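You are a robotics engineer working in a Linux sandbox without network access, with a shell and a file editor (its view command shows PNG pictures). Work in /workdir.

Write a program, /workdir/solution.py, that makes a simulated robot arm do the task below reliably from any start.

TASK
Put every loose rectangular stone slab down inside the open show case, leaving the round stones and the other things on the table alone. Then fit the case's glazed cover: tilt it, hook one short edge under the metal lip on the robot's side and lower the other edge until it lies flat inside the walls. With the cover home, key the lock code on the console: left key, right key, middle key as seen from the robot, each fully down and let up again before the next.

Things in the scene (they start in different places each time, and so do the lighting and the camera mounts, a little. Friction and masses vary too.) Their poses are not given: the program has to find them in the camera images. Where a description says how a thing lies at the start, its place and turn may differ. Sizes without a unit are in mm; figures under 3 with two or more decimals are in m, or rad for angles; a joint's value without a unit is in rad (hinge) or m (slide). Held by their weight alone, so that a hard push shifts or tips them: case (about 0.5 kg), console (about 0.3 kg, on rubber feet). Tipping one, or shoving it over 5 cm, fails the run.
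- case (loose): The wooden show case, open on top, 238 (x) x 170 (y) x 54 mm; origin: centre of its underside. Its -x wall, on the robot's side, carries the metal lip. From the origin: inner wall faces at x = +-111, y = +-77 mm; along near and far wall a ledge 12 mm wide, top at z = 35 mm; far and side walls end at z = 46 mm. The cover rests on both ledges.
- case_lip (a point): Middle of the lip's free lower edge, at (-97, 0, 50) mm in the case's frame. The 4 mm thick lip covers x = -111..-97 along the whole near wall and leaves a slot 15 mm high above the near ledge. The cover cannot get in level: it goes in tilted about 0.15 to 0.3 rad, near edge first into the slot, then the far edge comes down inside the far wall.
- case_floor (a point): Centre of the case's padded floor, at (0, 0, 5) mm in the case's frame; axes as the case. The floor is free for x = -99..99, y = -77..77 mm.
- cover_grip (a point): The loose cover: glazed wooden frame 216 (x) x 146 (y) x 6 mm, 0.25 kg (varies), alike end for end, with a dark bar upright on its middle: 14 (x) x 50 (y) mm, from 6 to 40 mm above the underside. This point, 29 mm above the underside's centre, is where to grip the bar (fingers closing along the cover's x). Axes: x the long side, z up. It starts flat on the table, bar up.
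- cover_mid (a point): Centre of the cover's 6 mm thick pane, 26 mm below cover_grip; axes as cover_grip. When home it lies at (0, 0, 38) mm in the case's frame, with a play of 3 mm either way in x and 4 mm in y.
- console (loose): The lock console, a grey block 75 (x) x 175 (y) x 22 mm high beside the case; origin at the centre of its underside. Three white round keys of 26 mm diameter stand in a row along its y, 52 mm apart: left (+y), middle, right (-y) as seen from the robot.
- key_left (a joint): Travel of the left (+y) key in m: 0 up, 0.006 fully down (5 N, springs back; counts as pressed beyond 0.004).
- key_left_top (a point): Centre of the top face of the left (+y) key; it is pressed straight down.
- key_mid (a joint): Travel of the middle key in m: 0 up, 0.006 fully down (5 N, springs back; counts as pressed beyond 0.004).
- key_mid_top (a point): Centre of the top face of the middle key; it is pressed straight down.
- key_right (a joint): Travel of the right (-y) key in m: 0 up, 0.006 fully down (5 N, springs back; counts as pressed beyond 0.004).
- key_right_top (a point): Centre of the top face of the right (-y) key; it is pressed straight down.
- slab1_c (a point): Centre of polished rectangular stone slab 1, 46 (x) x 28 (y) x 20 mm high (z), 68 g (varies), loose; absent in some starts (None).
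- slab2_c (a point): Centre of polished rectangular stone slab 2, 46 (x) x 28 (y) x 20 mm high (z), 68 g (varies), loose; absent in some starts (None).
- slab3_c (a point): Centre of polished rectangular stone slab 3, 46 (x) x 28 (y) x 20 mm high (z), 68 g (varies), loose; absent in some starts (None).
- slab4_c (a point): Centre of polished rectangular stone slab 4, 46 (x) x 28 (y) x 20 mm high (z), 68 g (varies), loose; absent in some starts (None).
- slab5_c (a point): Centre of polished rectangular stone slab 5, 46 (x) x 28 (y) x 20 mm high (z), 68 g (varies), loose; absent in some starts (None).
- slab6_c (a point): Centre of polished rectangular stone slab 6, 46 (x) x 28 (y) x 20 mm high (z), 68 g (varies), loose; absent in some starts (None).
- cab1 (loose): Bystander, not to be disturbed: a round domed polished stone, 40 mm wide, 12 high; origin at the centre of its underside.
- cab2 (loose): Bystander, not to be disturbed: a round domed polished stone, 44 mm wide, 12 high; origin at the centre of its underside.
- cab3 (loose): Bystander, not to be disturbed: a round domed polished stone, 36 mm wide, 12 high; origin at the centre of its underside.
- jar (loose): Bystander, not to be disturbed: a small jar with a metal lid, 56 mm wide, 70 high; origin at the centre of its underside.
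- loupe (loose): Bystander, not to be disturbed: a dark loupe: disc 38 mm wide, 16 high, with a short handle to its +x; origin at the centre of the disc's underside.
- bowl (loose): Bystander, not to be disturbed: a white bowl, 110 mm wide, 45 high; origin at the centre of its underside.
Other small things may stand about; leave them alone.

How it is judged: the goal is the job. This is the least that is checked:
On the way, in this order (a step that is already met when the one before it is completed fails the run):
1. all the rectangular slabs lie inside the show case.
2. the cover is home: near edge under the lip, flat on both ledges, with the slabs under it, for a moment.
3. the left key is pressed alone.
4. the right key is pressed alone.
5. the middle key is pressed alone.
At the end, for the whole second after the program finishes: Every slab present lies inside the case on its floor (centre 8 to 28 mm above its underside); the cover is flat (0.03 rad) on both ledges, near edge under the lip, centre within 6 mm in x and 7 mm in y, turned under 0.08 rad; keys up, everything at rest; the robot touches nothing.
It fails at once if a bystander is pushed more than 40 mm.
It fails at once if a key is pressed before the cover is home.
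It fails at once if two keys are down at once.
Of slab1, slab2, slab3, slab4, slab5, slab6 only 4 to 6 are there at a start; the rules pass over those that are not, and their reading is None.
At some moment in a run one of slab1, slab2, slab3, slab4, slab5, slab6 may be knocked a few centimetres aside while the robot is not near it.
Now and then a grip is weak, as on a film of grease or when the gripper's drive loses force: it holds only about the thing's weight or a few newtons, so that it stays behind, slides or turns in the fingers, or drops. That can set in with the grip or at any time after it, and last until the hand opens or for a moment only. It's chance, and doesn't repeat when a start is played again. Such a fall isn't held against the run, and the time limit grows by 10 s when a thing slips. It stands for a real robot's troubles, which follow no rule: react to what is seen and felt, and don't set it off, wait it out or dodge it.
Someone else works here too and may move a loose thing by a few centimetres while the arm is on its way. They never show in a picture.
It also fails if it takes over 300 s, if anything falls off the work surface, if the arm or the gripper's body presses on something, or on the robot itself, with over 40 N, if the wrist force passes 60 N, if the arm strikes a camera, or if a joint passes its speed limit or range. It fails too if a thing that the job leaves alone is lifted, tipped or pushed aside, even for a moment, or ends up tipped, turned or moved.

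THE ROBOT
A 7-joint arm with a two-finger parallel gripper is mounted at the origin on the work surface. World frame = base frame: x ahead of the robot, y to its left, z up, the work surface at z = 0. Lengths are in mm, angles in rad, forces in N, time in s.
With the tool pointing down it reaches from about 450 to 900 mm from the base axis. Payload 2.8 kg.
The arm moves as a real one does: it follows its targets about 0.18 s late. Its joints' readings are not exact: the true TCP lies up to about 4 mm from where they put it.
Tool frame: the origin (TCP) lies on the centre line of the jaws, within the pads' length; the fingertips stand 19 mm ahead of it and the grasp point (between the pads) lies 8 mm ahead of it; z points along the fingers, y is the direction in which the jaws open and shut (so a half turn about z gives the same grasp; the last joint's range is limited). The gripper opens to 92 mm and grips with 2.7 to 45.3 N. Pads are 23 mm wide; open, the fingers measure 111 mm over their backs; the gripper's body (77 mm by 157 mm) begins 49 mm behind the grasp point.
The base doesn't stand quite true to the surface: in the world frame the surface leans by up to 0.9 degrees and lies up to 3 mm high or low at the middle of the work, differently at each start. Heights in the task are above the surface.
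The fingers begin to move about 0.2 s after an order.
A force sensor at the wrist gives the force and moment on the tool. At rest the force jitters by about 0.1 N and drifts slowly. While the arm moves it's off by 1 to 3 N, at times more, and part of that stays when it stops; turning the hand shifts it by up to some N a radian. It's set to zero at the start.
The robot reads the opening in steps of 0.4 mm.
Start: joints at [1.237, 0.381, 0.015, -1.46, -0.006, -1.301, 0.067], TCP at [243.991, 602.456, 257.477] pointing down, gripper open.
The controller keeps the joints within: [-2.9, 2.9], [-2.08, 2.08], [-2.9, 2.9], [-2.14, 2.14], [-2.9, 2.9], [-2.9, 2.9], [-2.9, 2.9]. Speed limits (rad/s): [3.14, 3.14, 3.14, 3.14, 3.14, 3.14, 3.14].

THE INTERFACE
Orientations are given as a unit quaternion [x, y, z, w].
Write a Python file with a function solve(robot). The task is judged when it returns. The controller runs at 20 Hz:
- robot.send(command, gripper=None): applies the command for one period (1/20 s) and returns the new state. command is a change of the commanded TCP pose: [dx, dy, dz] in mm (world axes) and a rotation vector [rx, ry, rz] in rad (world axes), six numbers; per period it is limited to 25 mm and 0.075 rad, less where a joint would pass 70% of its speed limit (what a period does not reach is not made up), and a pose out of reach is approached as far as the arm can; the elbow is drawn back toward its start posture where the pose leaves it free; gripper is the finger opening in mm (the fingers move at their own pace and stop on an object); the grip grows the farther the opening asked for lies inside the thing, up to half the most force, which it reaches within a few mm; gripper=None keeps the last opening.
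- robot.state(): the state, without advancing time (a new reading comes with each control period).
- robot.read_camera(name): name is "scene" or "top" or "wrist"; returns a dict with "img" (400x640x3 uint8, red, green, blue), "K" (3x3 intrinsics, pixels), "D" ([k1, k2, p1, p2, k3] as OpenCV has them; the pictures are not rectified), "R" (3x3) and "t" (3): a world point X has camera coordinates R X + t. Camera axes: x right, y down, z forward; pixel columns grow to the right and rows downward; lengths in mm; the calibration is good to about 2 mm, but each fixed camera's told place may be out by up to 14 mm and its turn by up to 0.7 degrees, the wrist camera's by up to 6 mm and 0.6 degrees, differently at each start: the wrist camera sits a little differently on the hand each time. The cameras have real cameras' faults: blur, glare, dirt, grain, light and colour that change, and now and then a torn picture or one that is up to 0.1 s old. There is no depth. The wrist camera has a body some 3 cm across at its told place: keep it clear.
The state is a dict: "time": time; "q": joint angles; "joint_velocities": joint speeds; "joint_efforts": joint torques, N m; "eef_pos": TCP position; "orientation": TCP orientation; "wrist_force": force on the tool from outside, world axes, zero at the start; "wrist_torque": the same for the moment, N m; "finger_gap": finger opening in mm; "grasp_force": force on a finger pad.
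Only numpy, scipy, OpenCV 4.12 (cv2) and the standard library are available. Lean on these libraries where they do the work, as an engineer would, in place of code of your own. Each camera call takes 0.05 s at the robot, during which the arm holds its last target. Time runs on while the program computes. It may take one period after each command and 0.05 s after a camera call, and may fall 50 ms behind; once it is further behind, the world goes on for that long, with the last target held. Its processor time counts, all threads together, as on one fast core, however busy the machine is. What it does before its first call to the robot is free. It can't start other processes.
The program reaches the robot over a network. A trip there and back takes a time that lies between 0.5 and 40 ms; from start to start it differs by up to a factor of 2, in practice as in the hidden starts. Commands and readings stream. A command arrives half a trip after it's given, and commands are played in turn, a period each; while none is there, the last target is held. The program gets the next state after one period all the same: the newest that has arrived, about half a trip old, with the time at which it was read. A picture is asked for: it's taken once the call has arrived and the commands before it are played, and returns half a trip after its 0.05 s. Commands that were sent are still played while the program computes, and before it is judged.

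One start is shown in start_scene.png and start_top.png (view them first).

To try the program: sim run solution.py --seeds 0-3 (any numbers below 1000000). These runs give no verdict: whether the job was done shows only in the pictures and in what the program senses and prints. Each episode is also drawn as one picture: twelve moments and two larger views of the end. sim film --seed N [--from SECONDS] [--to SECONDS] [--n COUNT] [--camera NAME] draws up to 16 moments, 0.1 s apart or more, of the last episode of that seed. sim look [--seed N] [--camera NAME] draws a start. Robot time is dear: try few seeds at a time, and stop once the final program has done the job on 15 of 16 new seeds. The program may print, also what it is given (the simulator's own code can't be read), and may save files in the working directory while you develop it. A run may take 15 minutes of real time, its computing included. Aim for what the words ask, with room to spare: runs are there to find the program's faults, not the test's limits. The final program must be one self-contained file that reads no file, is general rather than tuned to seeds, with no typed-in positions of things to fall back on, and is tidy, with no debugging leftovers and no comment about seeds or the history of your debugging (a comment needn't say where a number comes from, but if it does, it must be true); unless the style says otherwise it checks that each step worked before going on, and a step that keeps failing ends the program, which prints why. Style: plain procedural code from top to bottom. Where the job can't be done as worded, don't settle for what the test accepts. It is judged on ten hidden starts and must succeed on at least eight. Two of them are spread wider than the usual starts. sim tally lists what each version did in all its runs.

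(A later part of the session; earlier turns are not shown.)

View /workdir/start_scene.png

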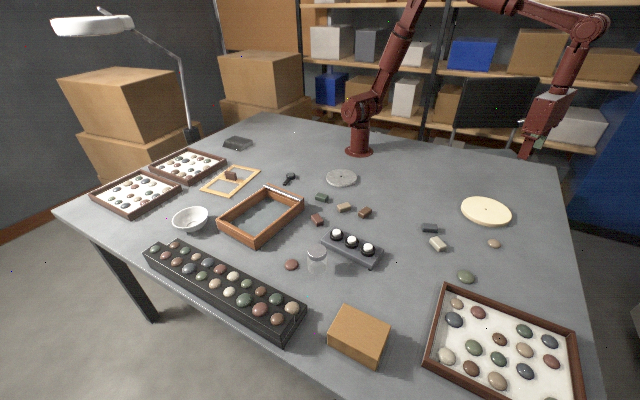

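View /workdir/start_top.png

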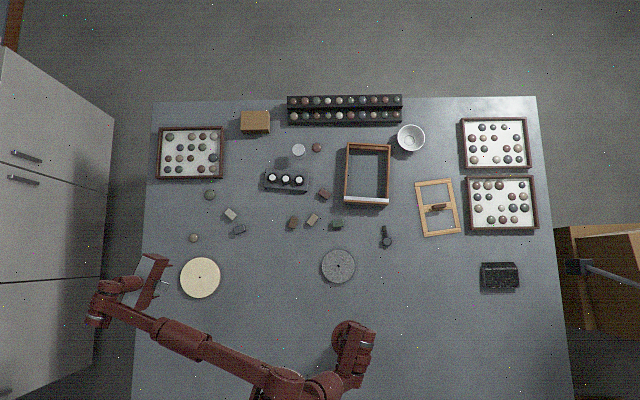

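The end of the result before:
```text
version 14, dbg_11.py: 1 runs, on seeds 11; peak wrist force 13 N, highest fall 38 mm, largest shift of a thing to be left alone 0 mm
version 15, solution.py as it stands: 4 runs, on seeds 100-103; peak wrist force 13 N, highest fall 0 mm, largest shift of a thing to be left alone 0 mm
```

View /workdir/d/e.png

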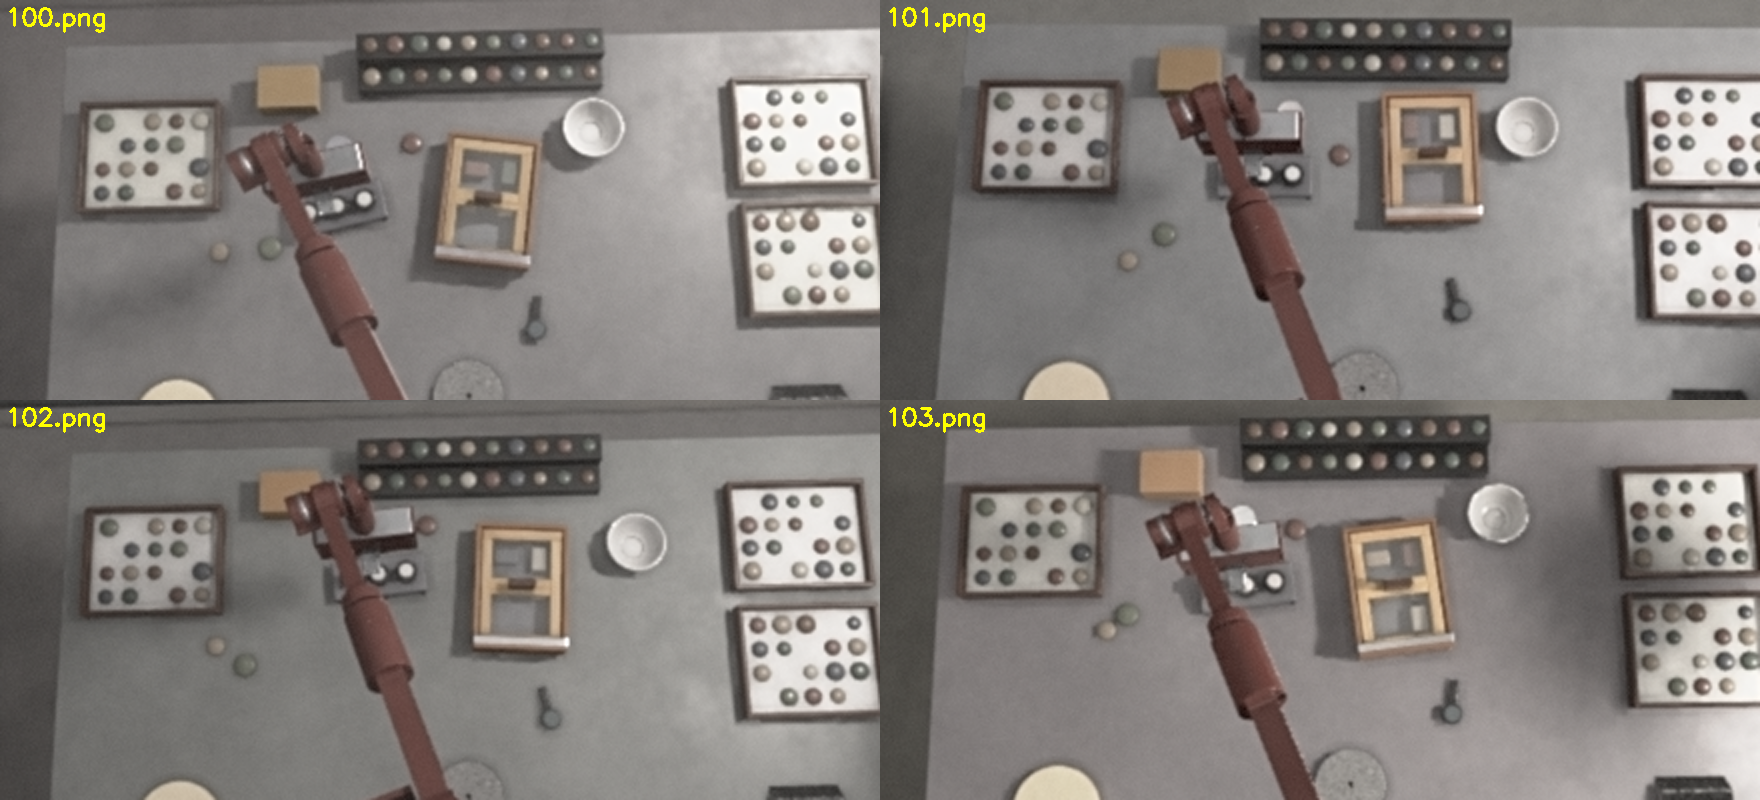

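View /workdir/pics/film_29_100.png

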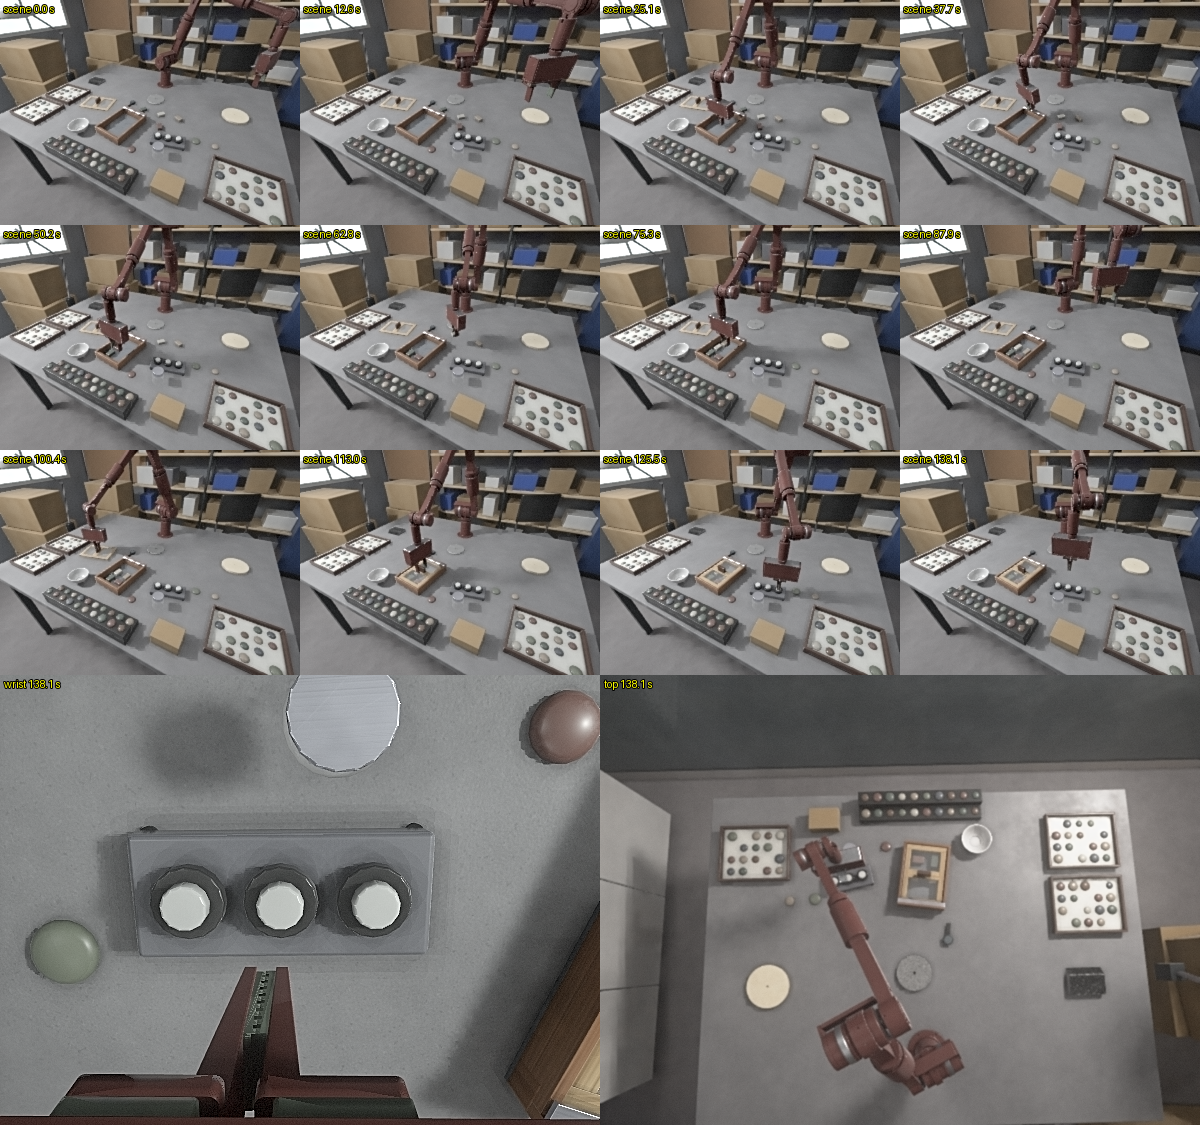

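```bash
cd /workdir && cat > ends2.py <<'E'
import sys,cv2,numpy as np
rows=[]
for f in sys.argv[1:]:
    a=cv2.imread(f)
    s0=cv2.resize(a[80:175,60:270],(630,285),interpolation=cv2.INTER_CUBIC)
    s1=cv2.resize(a[530:625,960:1170],(630,285),interpolation=cv2.INTER_CUBIC)
    top=cv2.resize(a[675:][120:310,720:1060],(510,285),interpolation=cv2.INTER_CUBIC)
    r=np.hstack([s0,s1,top]); cv2.putText(r,f.split('_')[-1],(5,25),0,.8,(0,255,255),2); rows.append(r)
cv2.imwrite('d/e.png',np.vstack(rows))
E
python3 ends2.py pics/film_29_10[0-3].png; cp d/e.png d/e1.png; sim run solution.py --seeds 104-107 2>&1 | tee d/final_104.txt
```

View /workdir/d/e1.png

```text
seed 104: ran (155.17 s, 3.7 s of it while the program computed)
  peaks (forces smoothed over 0.04 s; joint_speed as a share of its limit): {'wrist_N': 12.66, 'joint_speed': 0.43}; upsets: ['slab1 knocked at 31.0 s']
  printed:
      27.2 s  wrist camera calibrated, 4.3 mm from its told place
      31.6 s  6 things look like slabs
      42.5 s  1 in the case
      54.8 s  2 in the case
      66.5 s  3 in the case
      78.3 s  4 in the case
      83.3 s  the slab slipped
      98.9 s  5 in the case
     111.0 s  6 in the case
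     138.5 s  the cover is home
     143.8 s  left key pressed
     148.5 s  right key pressed
     153.0 s  middle key pressed
     153.0 s  done
seed 105: ran (145.57 s, 3.11 s of it while the program computed)
  peaks (forces smoothed over 0.04 s; joint_speed as a share of its limit): {'wrist_N': 12.8, 'joint_speed': 0.45}; upsets: ['case was moved 29 mm at 16.9 s', 'slab4 knocked at 31.1 s']
  printed:
      37.0 s  wrist camera calibrated, 4.4 mm from its told place
      42.0 s  4 things look like slabs
      54.4 s  1 in the case
      64.8 s  2 in the case
      76.8 s  3 in the case
      89.1 s  4 in the case
     102.9 s  another sweep shows 0 more that may be slabs
     129.0 s  the cover is home
     134.1 s  left key pressed
     138.9 s  right key pressed
     143.4 s  middle key pressed
     143.4 s  done
seed 106: ran (154.49 s, 2.88 s of it while the program computed)
  peaks (forces smoothed over 0.04 s; joint_speed as a share of its limit): {'wrist_N': 11.43, 'joint_speed': 0.55}; upsets: ['slab2 knocked at 48.6 s']
  printed:
      27.6 s  wrist camera calibrated, 2.1 mm from its told place
      31.9 s  6 things look like slabs
      42.9 s  1 in the case
      47.6 s  the slab slipped
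      61.2 s  2 in the case
      74.5 s  3 in the case
      85.5 s  4 in the case
      97.8 s  5 in the case
     110.3 s  6 in the case
     136.9 s  the cover is home
     142.3 s  left key pressed
     147.2 s  right key pressed
     152.3 s  middle key pressed
     152.3 s  done
seed 107: ran (148.99 s, 3.13 s of it while the program computed)
  peaks (forces smoothed over 0.04 s; joint_speed as a share of its limit): {'wrist_N': 11.64, 'joint_speed': 0.46}; upsets: ['slab3 knocked at 55.1 s']
  printed:
      26.8 s  wrist camera calibrated, 2.9 mm from its told place
      31.9 s  6 things look like slabs
      42.7 s  1 in the case
      55.6 s  2 in the case
      66.3 s  3 in the case
      79.2 s  4 in the case
      92.4 s  5 in the case
     104.9 s  6 in the case
     131.6 s  the cover is home
     137.6 s  left key pressed
     142.2 s  right key pressed
     146.8 s  middle key pressed
     146.8 s  done
seed 104 drawn, picture: /workdir/pics/film_33_104.png
seed 105 drawn, picture: /workdir/pics/film_33_105.png
seed 106 drawn, picture: /workdir/pics/film_33_106.png
seed 107 drawn, picture: /workdir/pics/film_33_107.png
4 run
```

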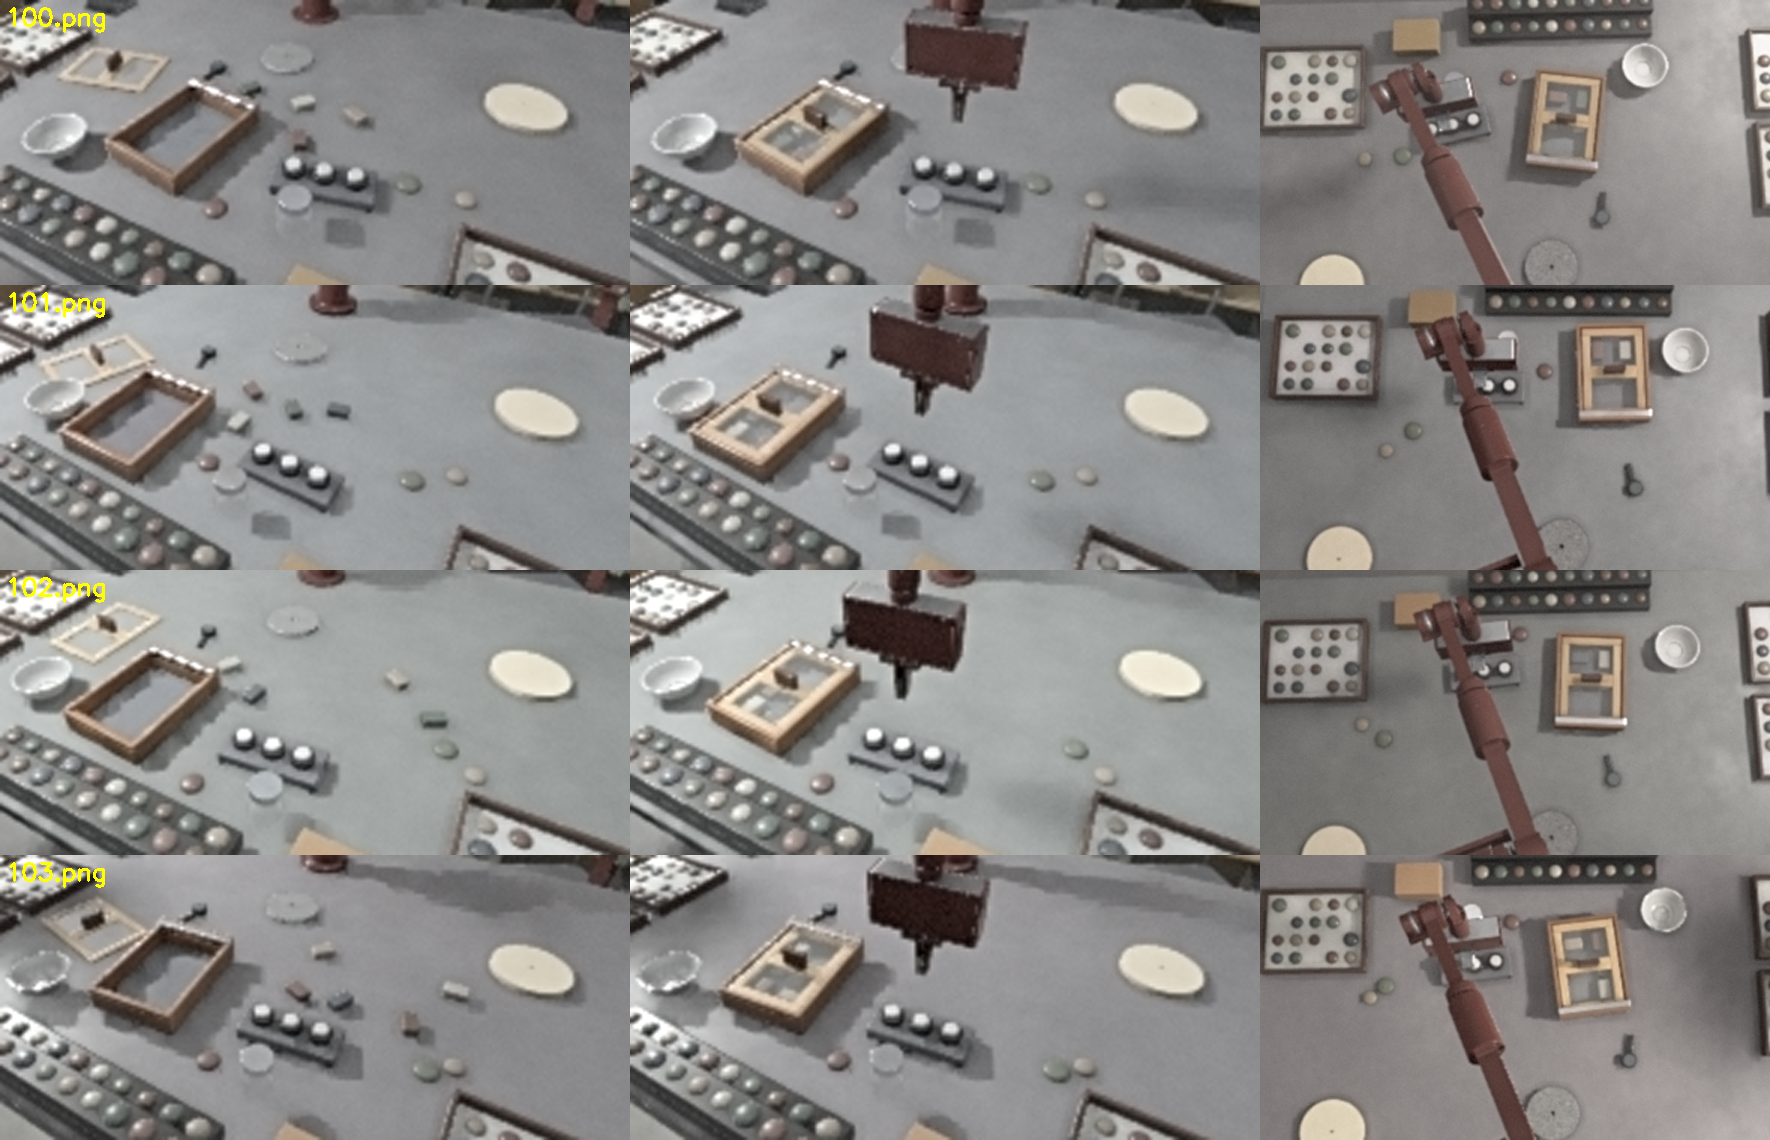

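```bash
cd /workdir && grep -h upsets d/out_*.txt | sed 's/.*upsets/upsets/'; python3 ends2.py pics/film_33_10[4-7].png; sim film --seed 104 --from 80 --to 86 --n 12 --camera wrist; sim film --seed 106 --from 45 --to 49 --n 12 --camera wrist; sim tally | tail -1
```

View /workdir/d/e.png

```text
upsets: ['slab2 knocked at 52.8 s']
upsets: ['slab3 knocked at 25.6 s']
upsets: ['slab1 knocked at 21.8 s']
upsets: ['slab4 knocked at 36.1 s']
upsets: ['slab6 knocked at 17.2 s', 'case was moved 16 mm at 21.6 s']
upsets: ['slab1 was moved 22 mm at 32.5 s', 'slab5 knocked at 43.2 s']
picture: /workdir/pics/part_0_104.png
picture: /workdir/pics/part_1_106.png
version 15, solution.py as it stands: 8 runs, on seeds 100-107; peak wrist force 13 N, highest fall 0 mm, largest shift of a thing to be left alone 0 mm
```

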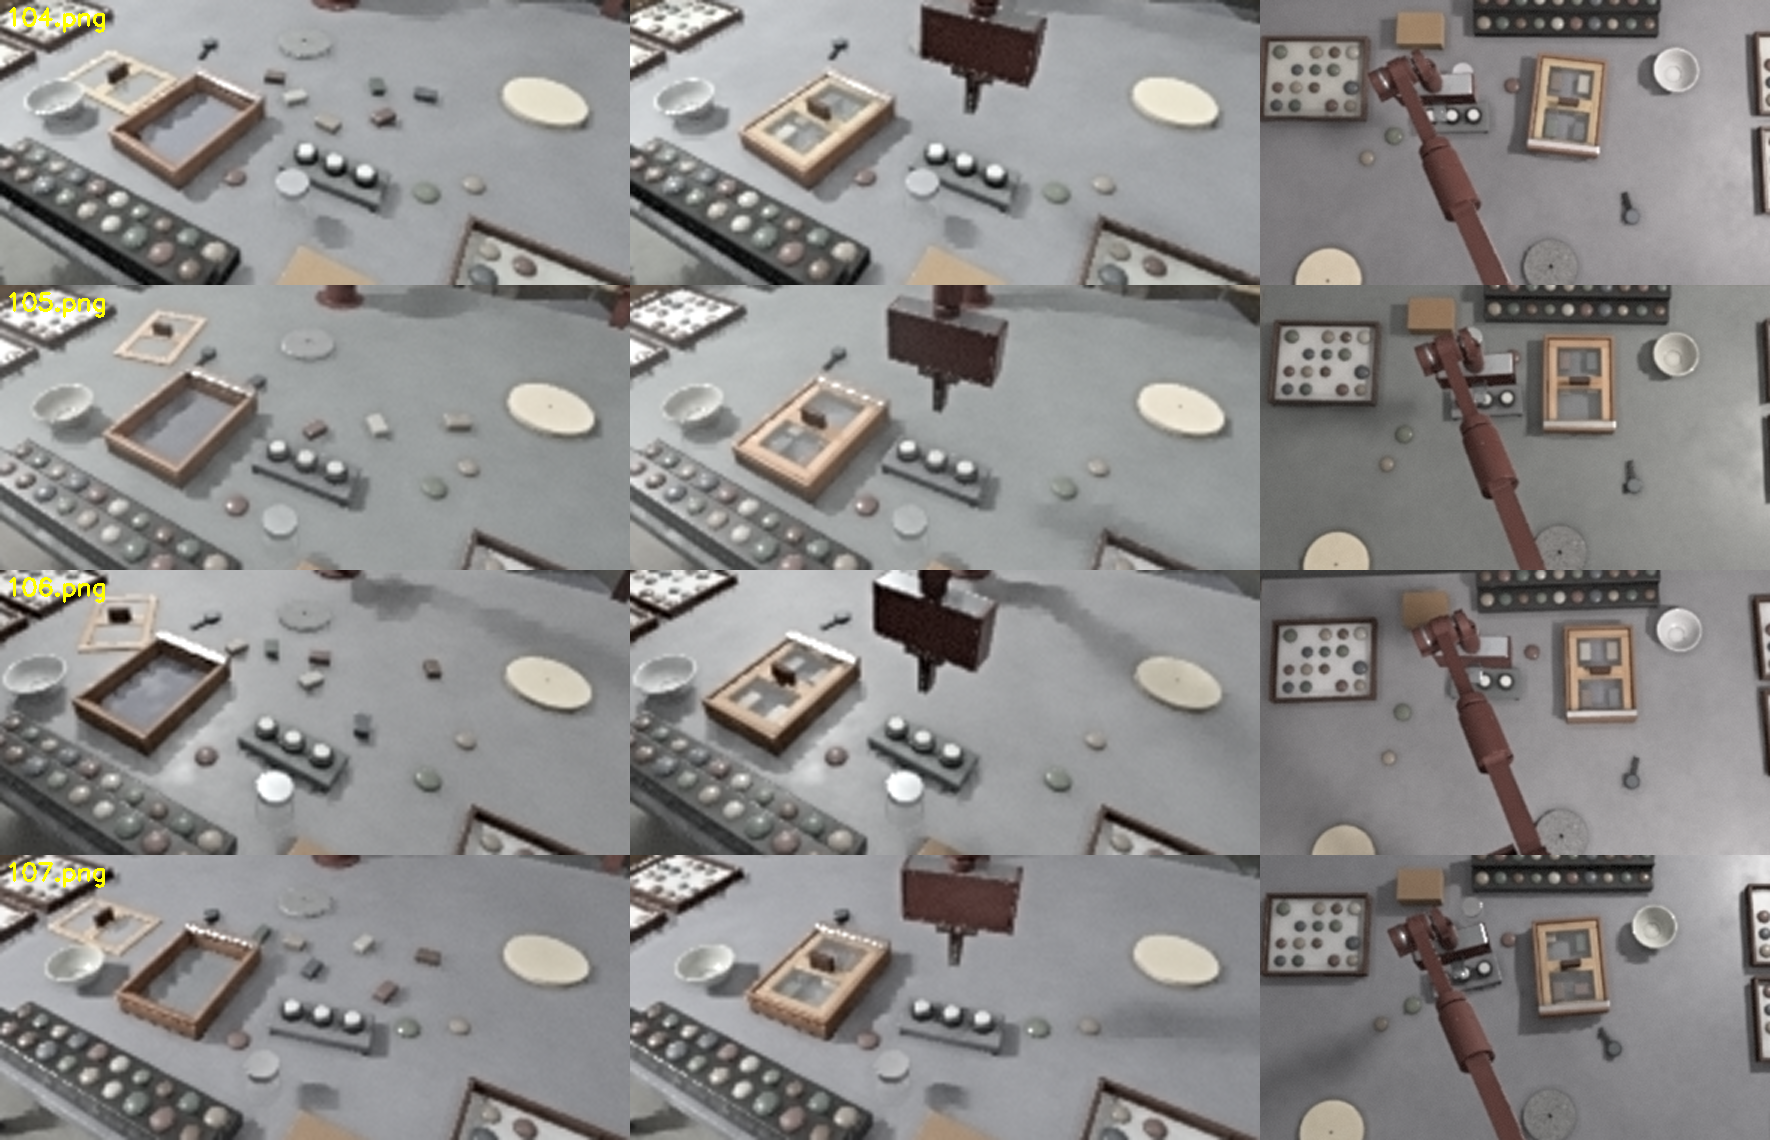

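View /workdir/pics/part_0_104.png

View /workdir/pics/part_1_106.png

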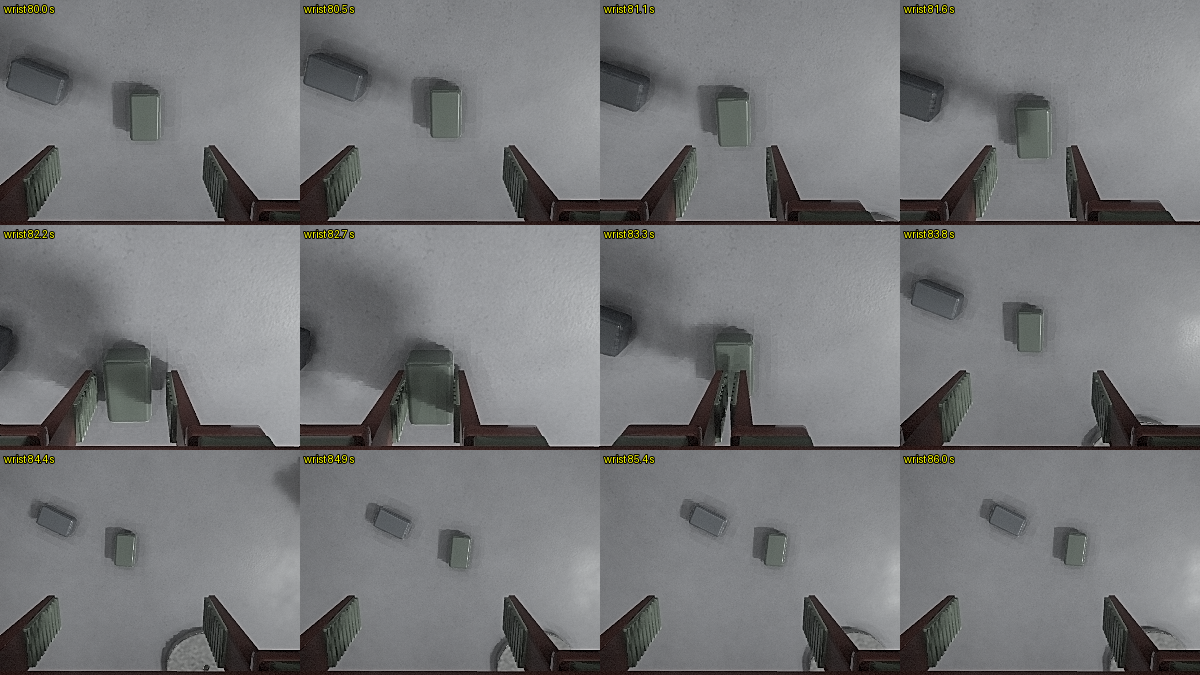

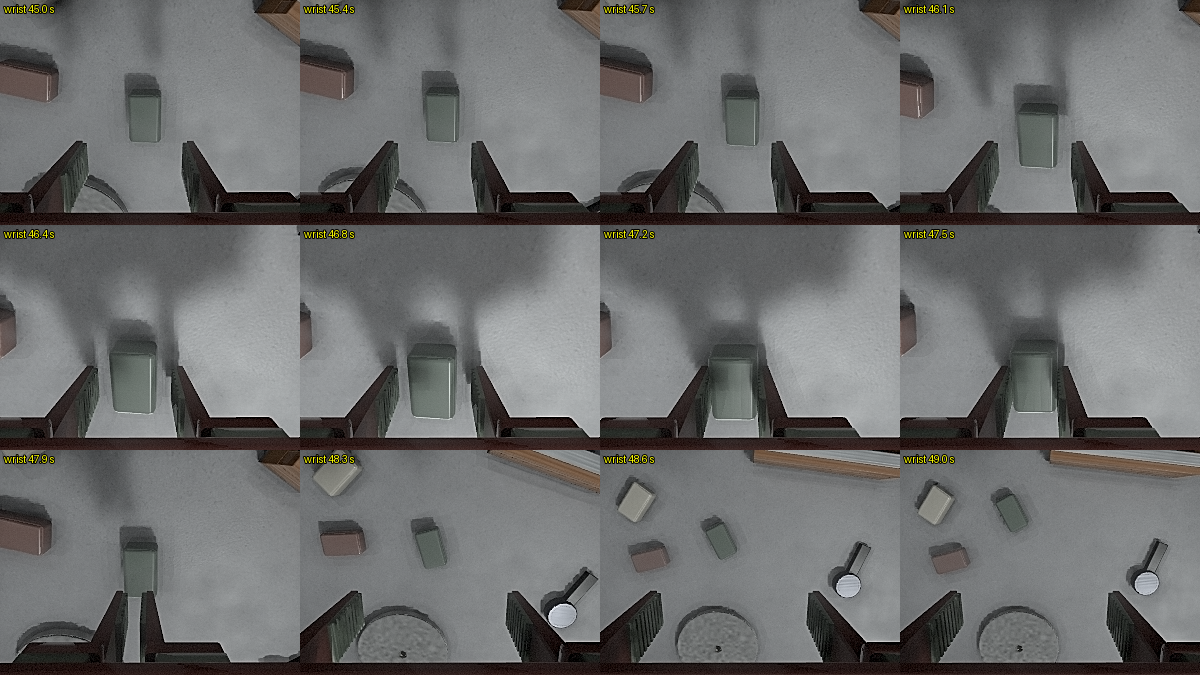

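```bash
cd /workdir && sim run solution.py --seeds 108-111 2>&1 | tee d/final_108.txt; python3 ends2.py $(grep -o '/workdir/pics/film[^ ]*png' d/final_108.txt); sim tally | tail -1
```

View /workdir/d/e.png

```text
seed 108: ran (141.43 s, 2.91 s of it while the program computed)
  peaks (forces smoothed over 0.04 s; joint_speed as a share of its limit): {'wrist_N': 11.69, 'joint_speed': 0.57}; upsets: ['slab1 was moved 27 mm at 23.5 s', 'slab3 knocked at 58.7 s']
  printed:
      27.2 s  wrist camera calibrated, 6.2 mm from its told place
      32.5 s  4 things look like slabs
      48.1 s  1 in the case
      59.2 s  2 in the case
      71.6 s  3 in the case
      83.1 s  4 in the case
      96.8 s  another sweep shows 0 more that may be slabs
     124.2 s  the cover is home
     130.1 s  left key pressed
     134.7 s  right key pressed
     139.2 s  middle key pressed
     139.2 s  done
seed 109: ran (150.53 s, 2.69 s of it while the program computed)
  peaks (forces smoothed over 0.04 s; joint_speed as a share of its limit): {'wrist_N': 12.45, 'joint_speed': 0.52}
  printed:
      27.9 s  wrist camera calibrated, 5.0 mm from its told place
      32.7 s  5 things look like slabs
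      43.5 s  1 in the case
      54.6 s  2 in the case
      66.7 s  3 in the case
      78.6 s  4 in the case
      91.9 s  5 in the case
     106.6 s  another sweep shows 0 more that may be slabs
     133.6 s  the cover is home
     139.1 s  left key pressed
     143.8 s  right key pressed
     148.4 s  middle key pressed
     148.4 s  done
seed 110: ran (149.73 s, 3.52 s of it while the program computed)
  peaks (forces smoothed over 0.04 s; joint_speed as a share of its limit): {'wrist_N': 12.23, 'joint_speed': 0.51}; upsets: ['slab4 knocked at 52.1 s']
  printed:
      27.5 s  wrist camera calibrated, 5.1 mm from its told place
      33.2 s  5 things look like slabs
      43.1 s  1 in the case
      55.1 s  2 in the case
      66.7 s  3 in the case
      79.7 s  4 in the case
      92.6 s  5 in the case
     106.0 s  another sweep shows 0 more that may be slabs
     132.8 s  the cover is home
     138.3 s  left key pressed
     142.9 s  right key pressed
     147.5 s  middle key pressed
     147.5 s  done
seed 111: ran (164.6 s, 2.73 s of it while the program computed)
  peaks (forces smoothed over 0.04 s; joint_speed as a share of its limit): {'wrist_N': 11.68, 'joint_speed': 0.49}; upsets: ['slab1 knocked at 13.7 s']
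  printed:
      27.6 s  wrist camera calibrated, 2.9 mm from its told place
      32.2 s  5 things look like slabs
      45.7 s  1 in the case
      57.0 s  2 in the case
      69.3 s  3 in the case
      81.9 s  4 in the case
      95.5 s  another sweep shows 1 more that may be slabs
     106.1 s  5 in the case
     119.5 s  another sweep shows 0 more that may be slabs
     147.2 s  the cover is home
     152.7 s  left key pressed
     157.8 s  right key pressed
     162.4 s  middle key pressed
     162.4 s  done
seed 108 drawn, picture: /workdir/pics/film_37_108.png
seed 109 drawn, picture: /workdir/pics/film_37_109.png
seed 110 drawn, picture: /workdir/pics/film_37_110.png
seed 111 drawn, picture: /workdir/pics/film_37_111.png
4 run
version 15, solution.py as it stands: 12 runs, on seeds 100-111; peak wrist force 13 N, highest fall 0 mm, largest shift of a thing to be left alone 0 mm
```

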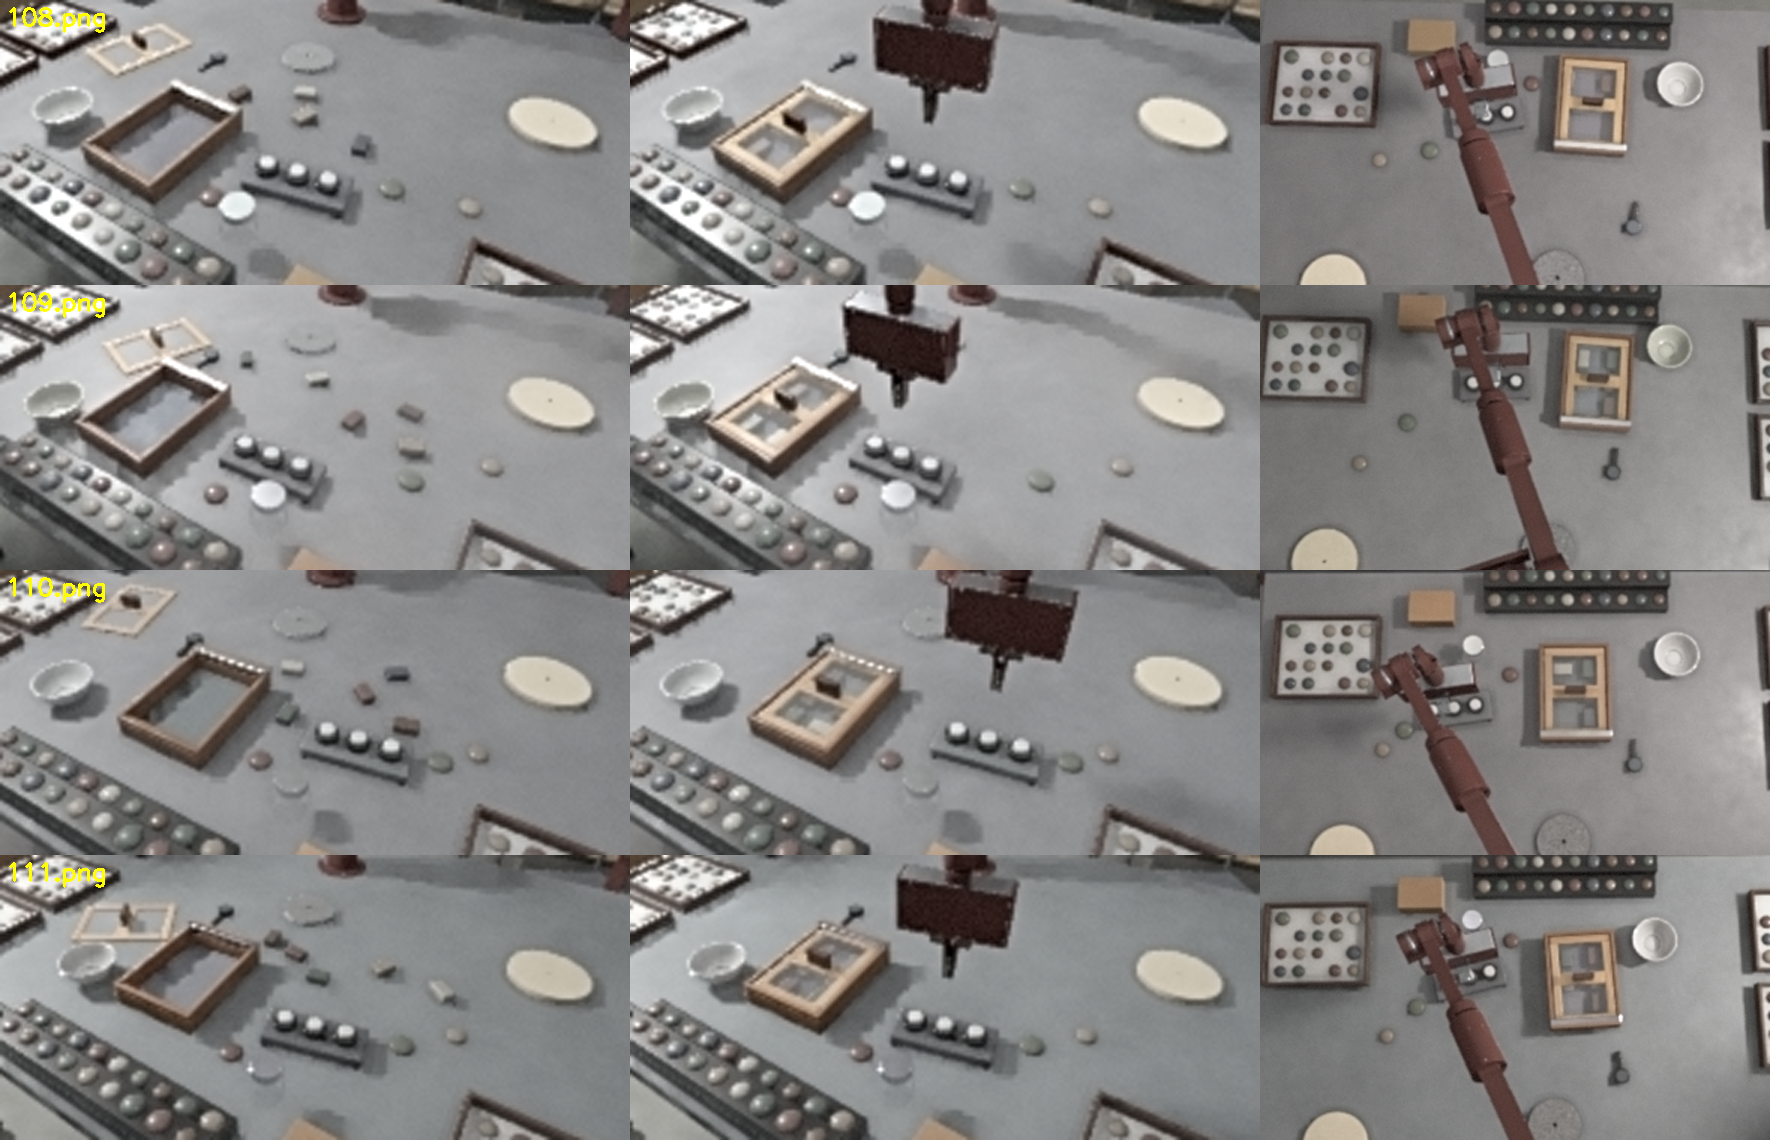

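```bash
cd /workdir && sim run solution.py --seeds 112-115 2>&1 | tee d/final_112.txt; python3 ends2.py $(grep -o '/workdir/pics/film[^ ]*png' d/final_112.txt); sim tally | tail -1
```

View /workdir/d/e.png

```text
seed 112: ran (150.85 s, 2.83 s of it while the program computed)
  peaks (forces smoothed over 0.04 s; joint_speed as a share of its limit): {'wrist_N': 18.44, 'joint_speed': 0.55}; upsets: ['slab2 knocked at 57.4 s']
  printed:
      27.6 s  wrist camera calibrated, 3.3 mm from its told place
      32.6 s  5 things look like slabs
      45.7 s  1 in the case
      57.0 s  2 in the case
      69.5 s  3 in the case
      86.6 s  4 in the case
      90.0 s  no slab there on a closer look
     105.4 s  another sweep shows 0 more that may be slabs
     134.3 s  the cover is home
     139.5 s  left key pressed
     144.1 s  right key pressed
     148.7 s  middle key pressed
     148.7 s  done
seed 113: ran (137.67 s, 2.51 s of it while the program computed)
  peaks (forces smoothed over 0.04 s; joint_speed as a share of its limit): {'wrist_N': 11.72, 'joint_speed': 0.5}
  printed:
      27.0 s  wrist camera calibrated, 4.3 mm from its told place
      31.5 s  5 things look like slabs
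      42.4 s  1 in the case
      55.5 s  2 in the case
      67.7 s  3 in the case
      81.0 s  4 in the case
      94.5 s  another sweep shows 0 more that may be slabs
     121.0 s  the cover is home
     126.2 s  left key pressed
     130.8 s  right key pressed
     135.5 s  middle key pressed
     135.5 s  done
seed 114: ran (146.73 s, 2.39 s of it while the program computed)
  peaks (forces smoothed over 0.04 s; joint_speed as a share of its limit): {'wrist_N': 12.2, 'joint_speed': 0.59}; upsets: ['slab2 knocked at 9.5 s']
  printed:
      28.8 s  wrist camera calibrated, 4.2 mm from its told place
      33.9 s  6 things look like slabs
      44.6 s  1 in the case
      55.5 s  2 in the case
      67.4 s  3 in the case
      78.7 s  4 in the case
      89.8 s  5 in the case
     101.7 s  6 in the case
     130.1 s  the cover is home
     135.3 s  left key pressed
     140.2 s  right key pressed
     144.6 s  middle key pressed
     144.6 s  done
seed 115: ran (148.07 s, 2.82 s of it while the program computed)
  peaks (forces smoothed over 0.04 s; joint_speed as a share of its limit): {'wrist_N': 13.58, 'joint_speed': 0.41}; upsets: ['slab1 knocked at 37.3 s']
  printed:
      26.7 s  wrist camera calibrated, 6.3 mm from its told place
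      31.5 s  5 things look like slabs
      42.6 s  1 in the case
      54.3 s  2 in the case
      65.7 s  3 in the case
      77.7 s  4 in the case
      90.2 s  5 in the case
     103.8 s  another sweep shows 0 more that may be slabs
     131.0 s  the cover is home
     136.5 s  left key pressed
     141.2 s  right key pressed
     145.9 s  middle key pressed
     145.9 s  done
seed 112 drawn, picture: /workdir/pics/film_41_112.png
seed 113 drawn, picture: /workdir/pics/film_41_113.png
seed 114 drawn, picture: /workdir/pics/film_41_114.png
seed 115 drawn, picture: /workdir/pics/film_41_115.png
4 run
version 15, solution.py as it stands: 16 runs, on seeds 100-115; peak wrist force 18 N, highest fall 0 mm, largest shift of a thing to be left alone 0 mm
```

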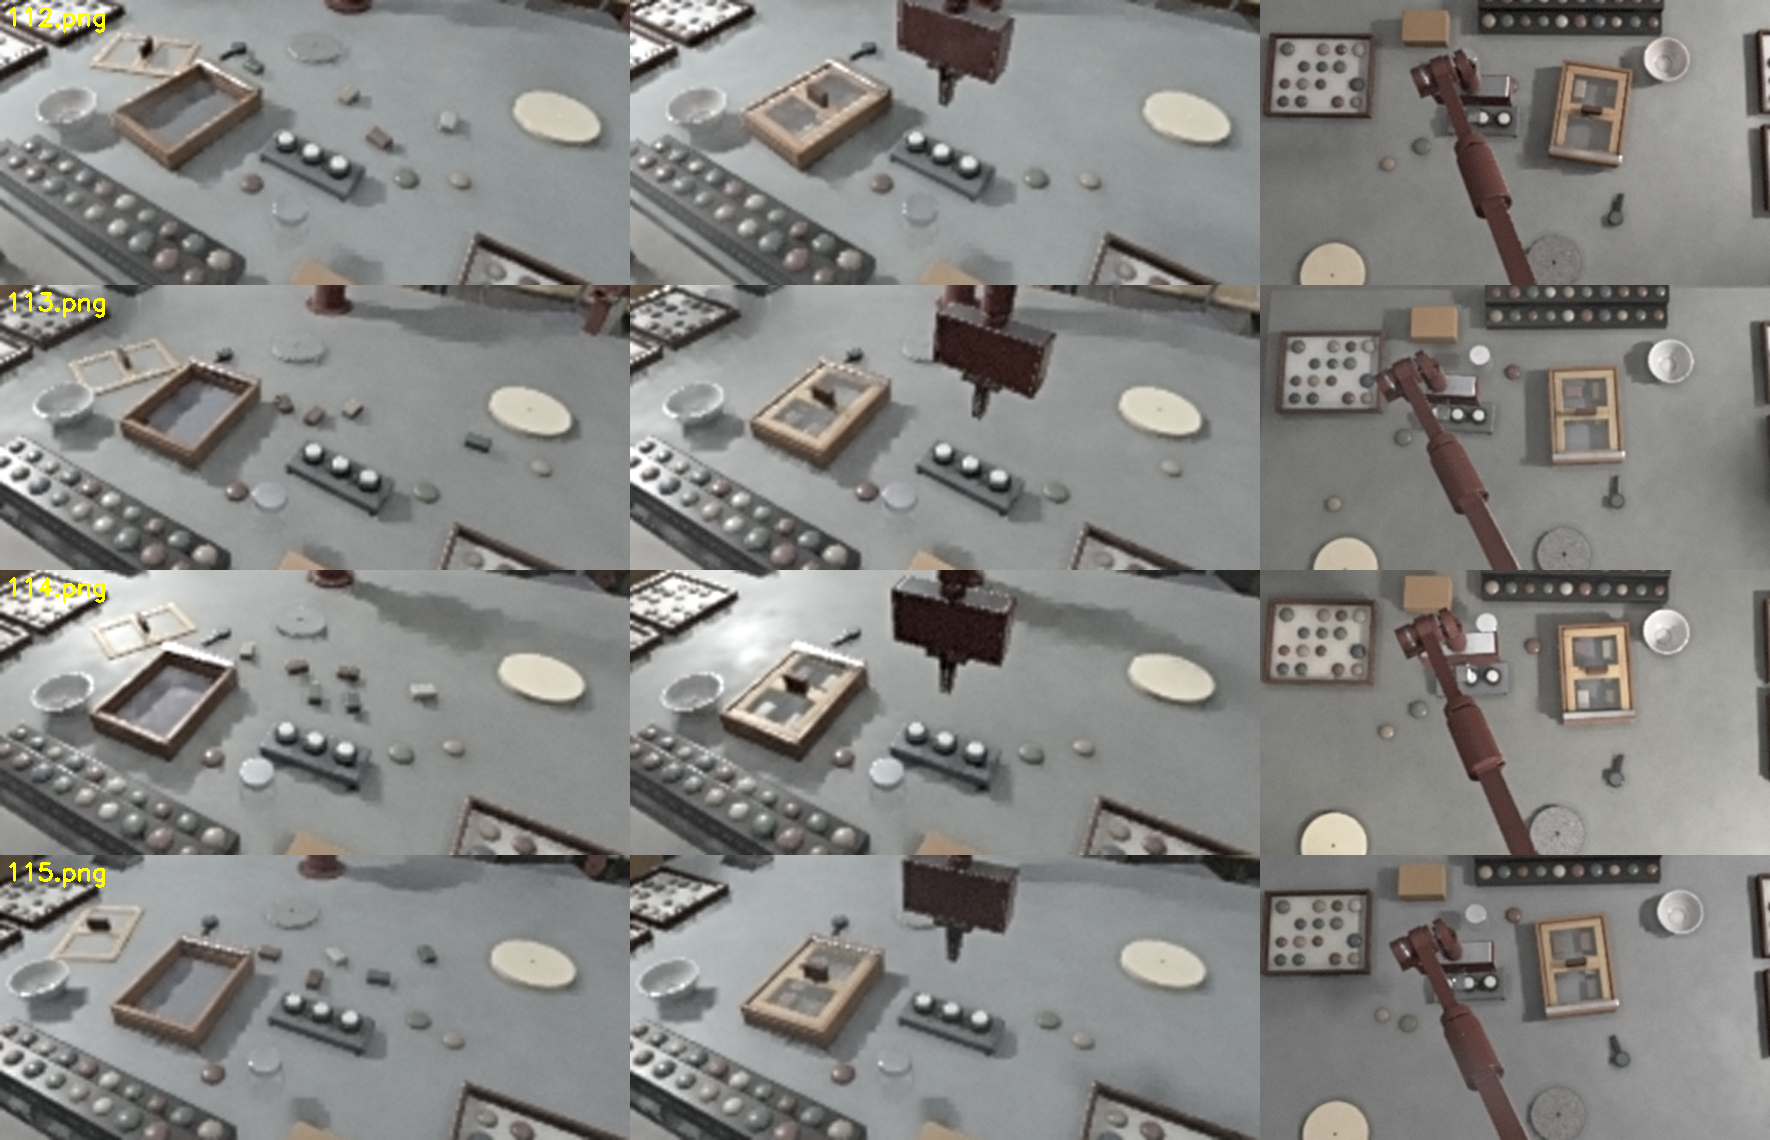

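```bash
cd /workdir && sim film --seed 112 --from 70 --to 87 --n 16 --camera wrist; python3 -m pyflakes solution.py; grep -nE "seed|debug|open\(|TODO" solution.py; wc -l solution.py; cat d/final_1*.txt | grep -c knocked; cat d/final_1*.txt | grep -o "[a-z0-9]* was moved [0-9]* mm"
```

```text
picture: /workdir/pics/part_2_112.png
691:def in_the_open(T):
841:        if found[0][0] < 0.7 and in_the_open(guess):
1283 solution.py
14
case was moved 26 mm
slab1 was moved 18 mm
case was moved 29 mm
slab1 was moved 27 mm
```

View /workdir/pics/part_2_112.png

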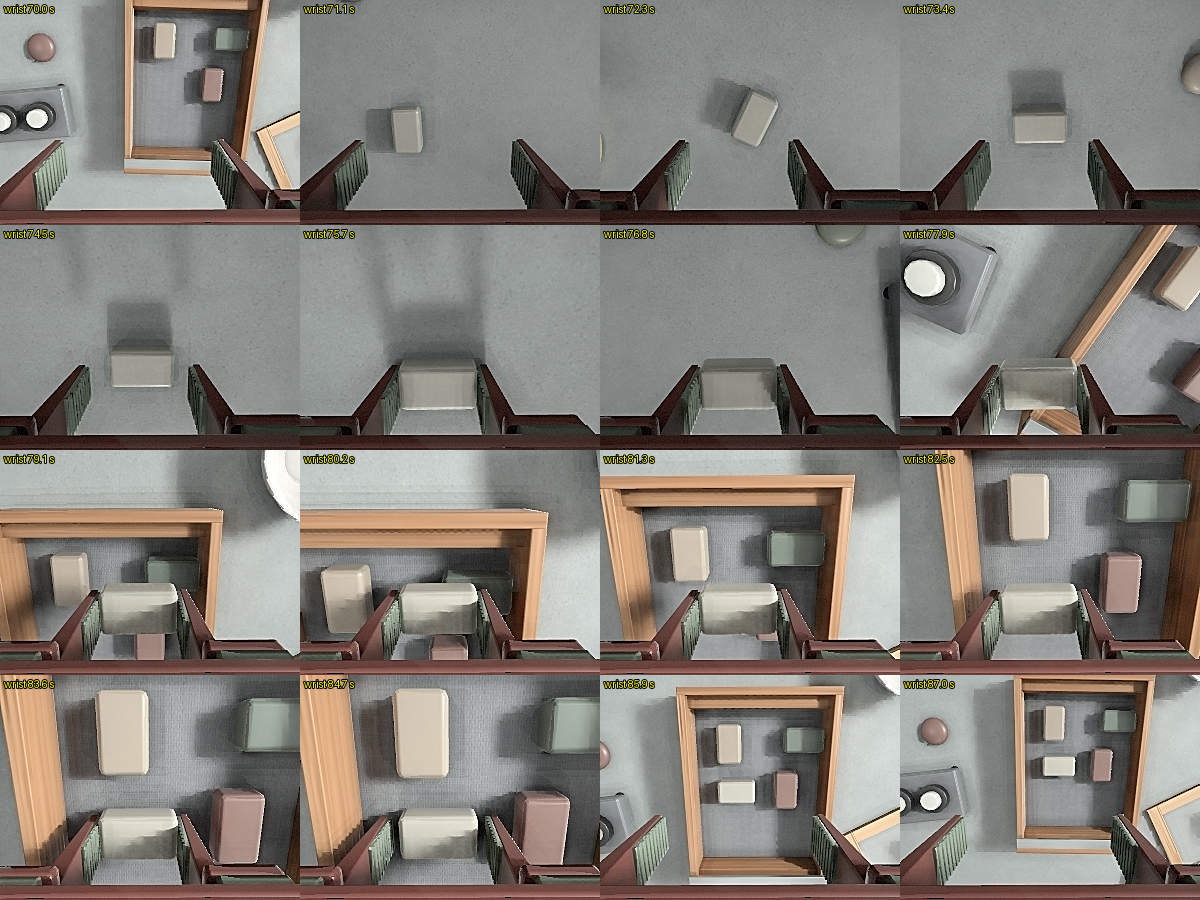

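```bash
cd /workdir && sed -n 926,962p solution.py; sim film --seed 112 --from 43 --to 70 --n 16 --camera wrist
```

```text


def slabs_in_case(robot, expected):
    """Poses of the slabs seen lying on the case's floor; these and the expected ones are in its frame."""
    world["opening"] = OPEN
    view = find_case(robot)
    case = world["case"]
    found = resting_slabs(view, raised(case, FLOOR), 130, ("flat",), 16, lambda T: over(T, case, 90, 68))
    found = [f for f in found if f[0] > 0.62] + [fit_slab([view], case @ T, (2, 2, 0.5, 0, 0, 0.05)) for T in expected]
    slabs = distinct(found, 0.42)[:max(len(expected), len(distinct(found, 0.62)))]
    return [inv(case) @ T for T in slabs if stowed(T)]


def note_inside(slabs):
    world.update(inside=slabs, most_inside=max(world["most_inside"], len(slabs)))


def take_stock(robot, place):
    """After a mishap at a place: note the slabs that lie stowed, and return those that do not, top ones first."""
    world["opening"] = OPEN
    strays = []
    if not over(place, world["case"], 55, 25):
        views = [look_at(robot, place, 220, bearing(place), (-20, side)) for side in (-35, 35)]
        strays = [T for T in search_for_slabs(views, place) if not over(T, world["case"], 119, 85)]
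    if over(place, world["case"], 170, 135):
        find_case(robot)
        case = world["case"]
        crosswise = nearest_yaw(yaw_of(case) + np.pi / 2, bearing(case))
        views = [look_at(robot, case, 260, crosswise, (-35, side)) for side in (-55, 55)]
        seen = search_for_slabs(views, case, [case @ T for T in world["inside"]])
        note_inside([inv(case) @ T for T in seen if stowed(T)])
        strays += [T for T in seen if not stowed(T) and all(distance(T, S) > 18 for S in strays)]
    return sorted(strays, key=lambda T: -T[2, 3])


def stow_slabs(robot, loose):
    """Put the loose slabs in the case; world['inside'] lists those there, in the case's frame."""
picture: /workdir/pics/part_3_112.png
```

View /workdir/pics/part_3_112.png

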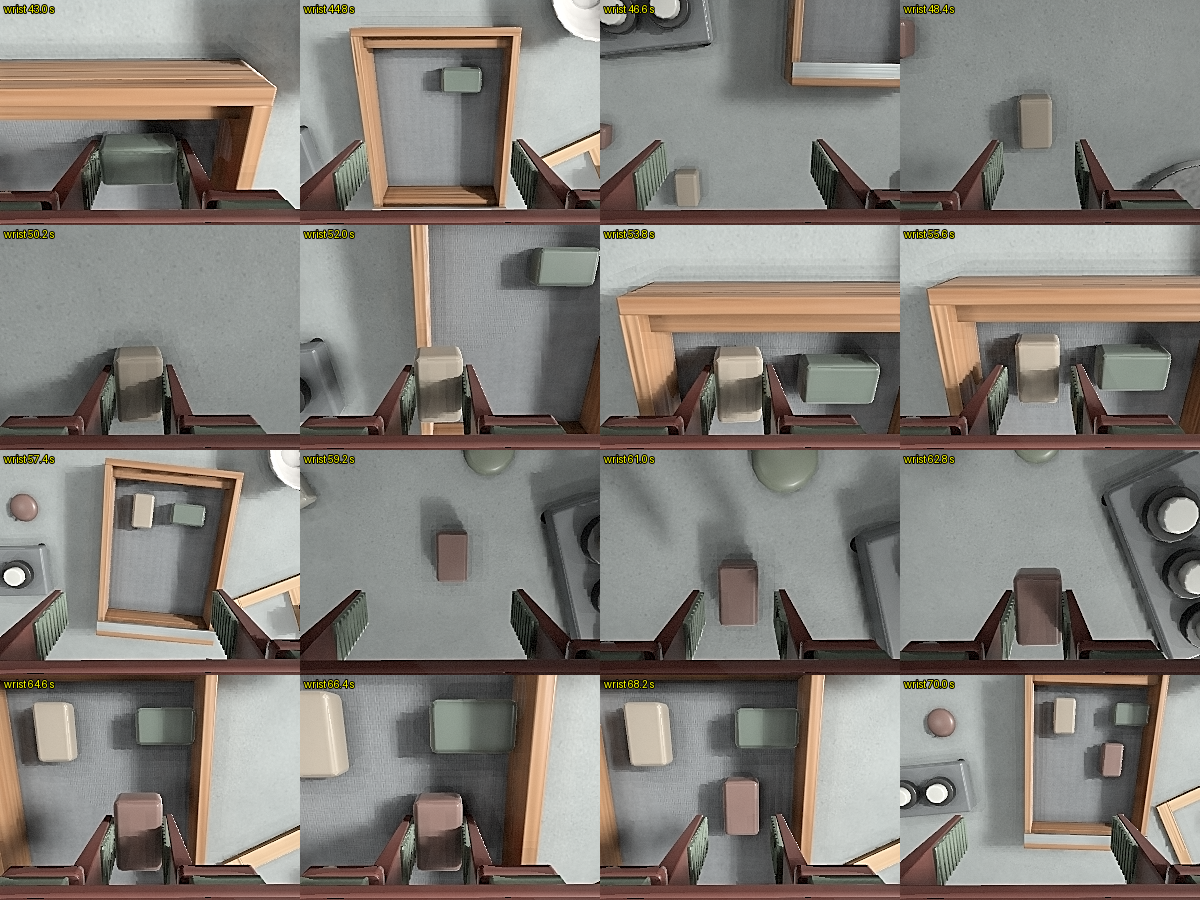

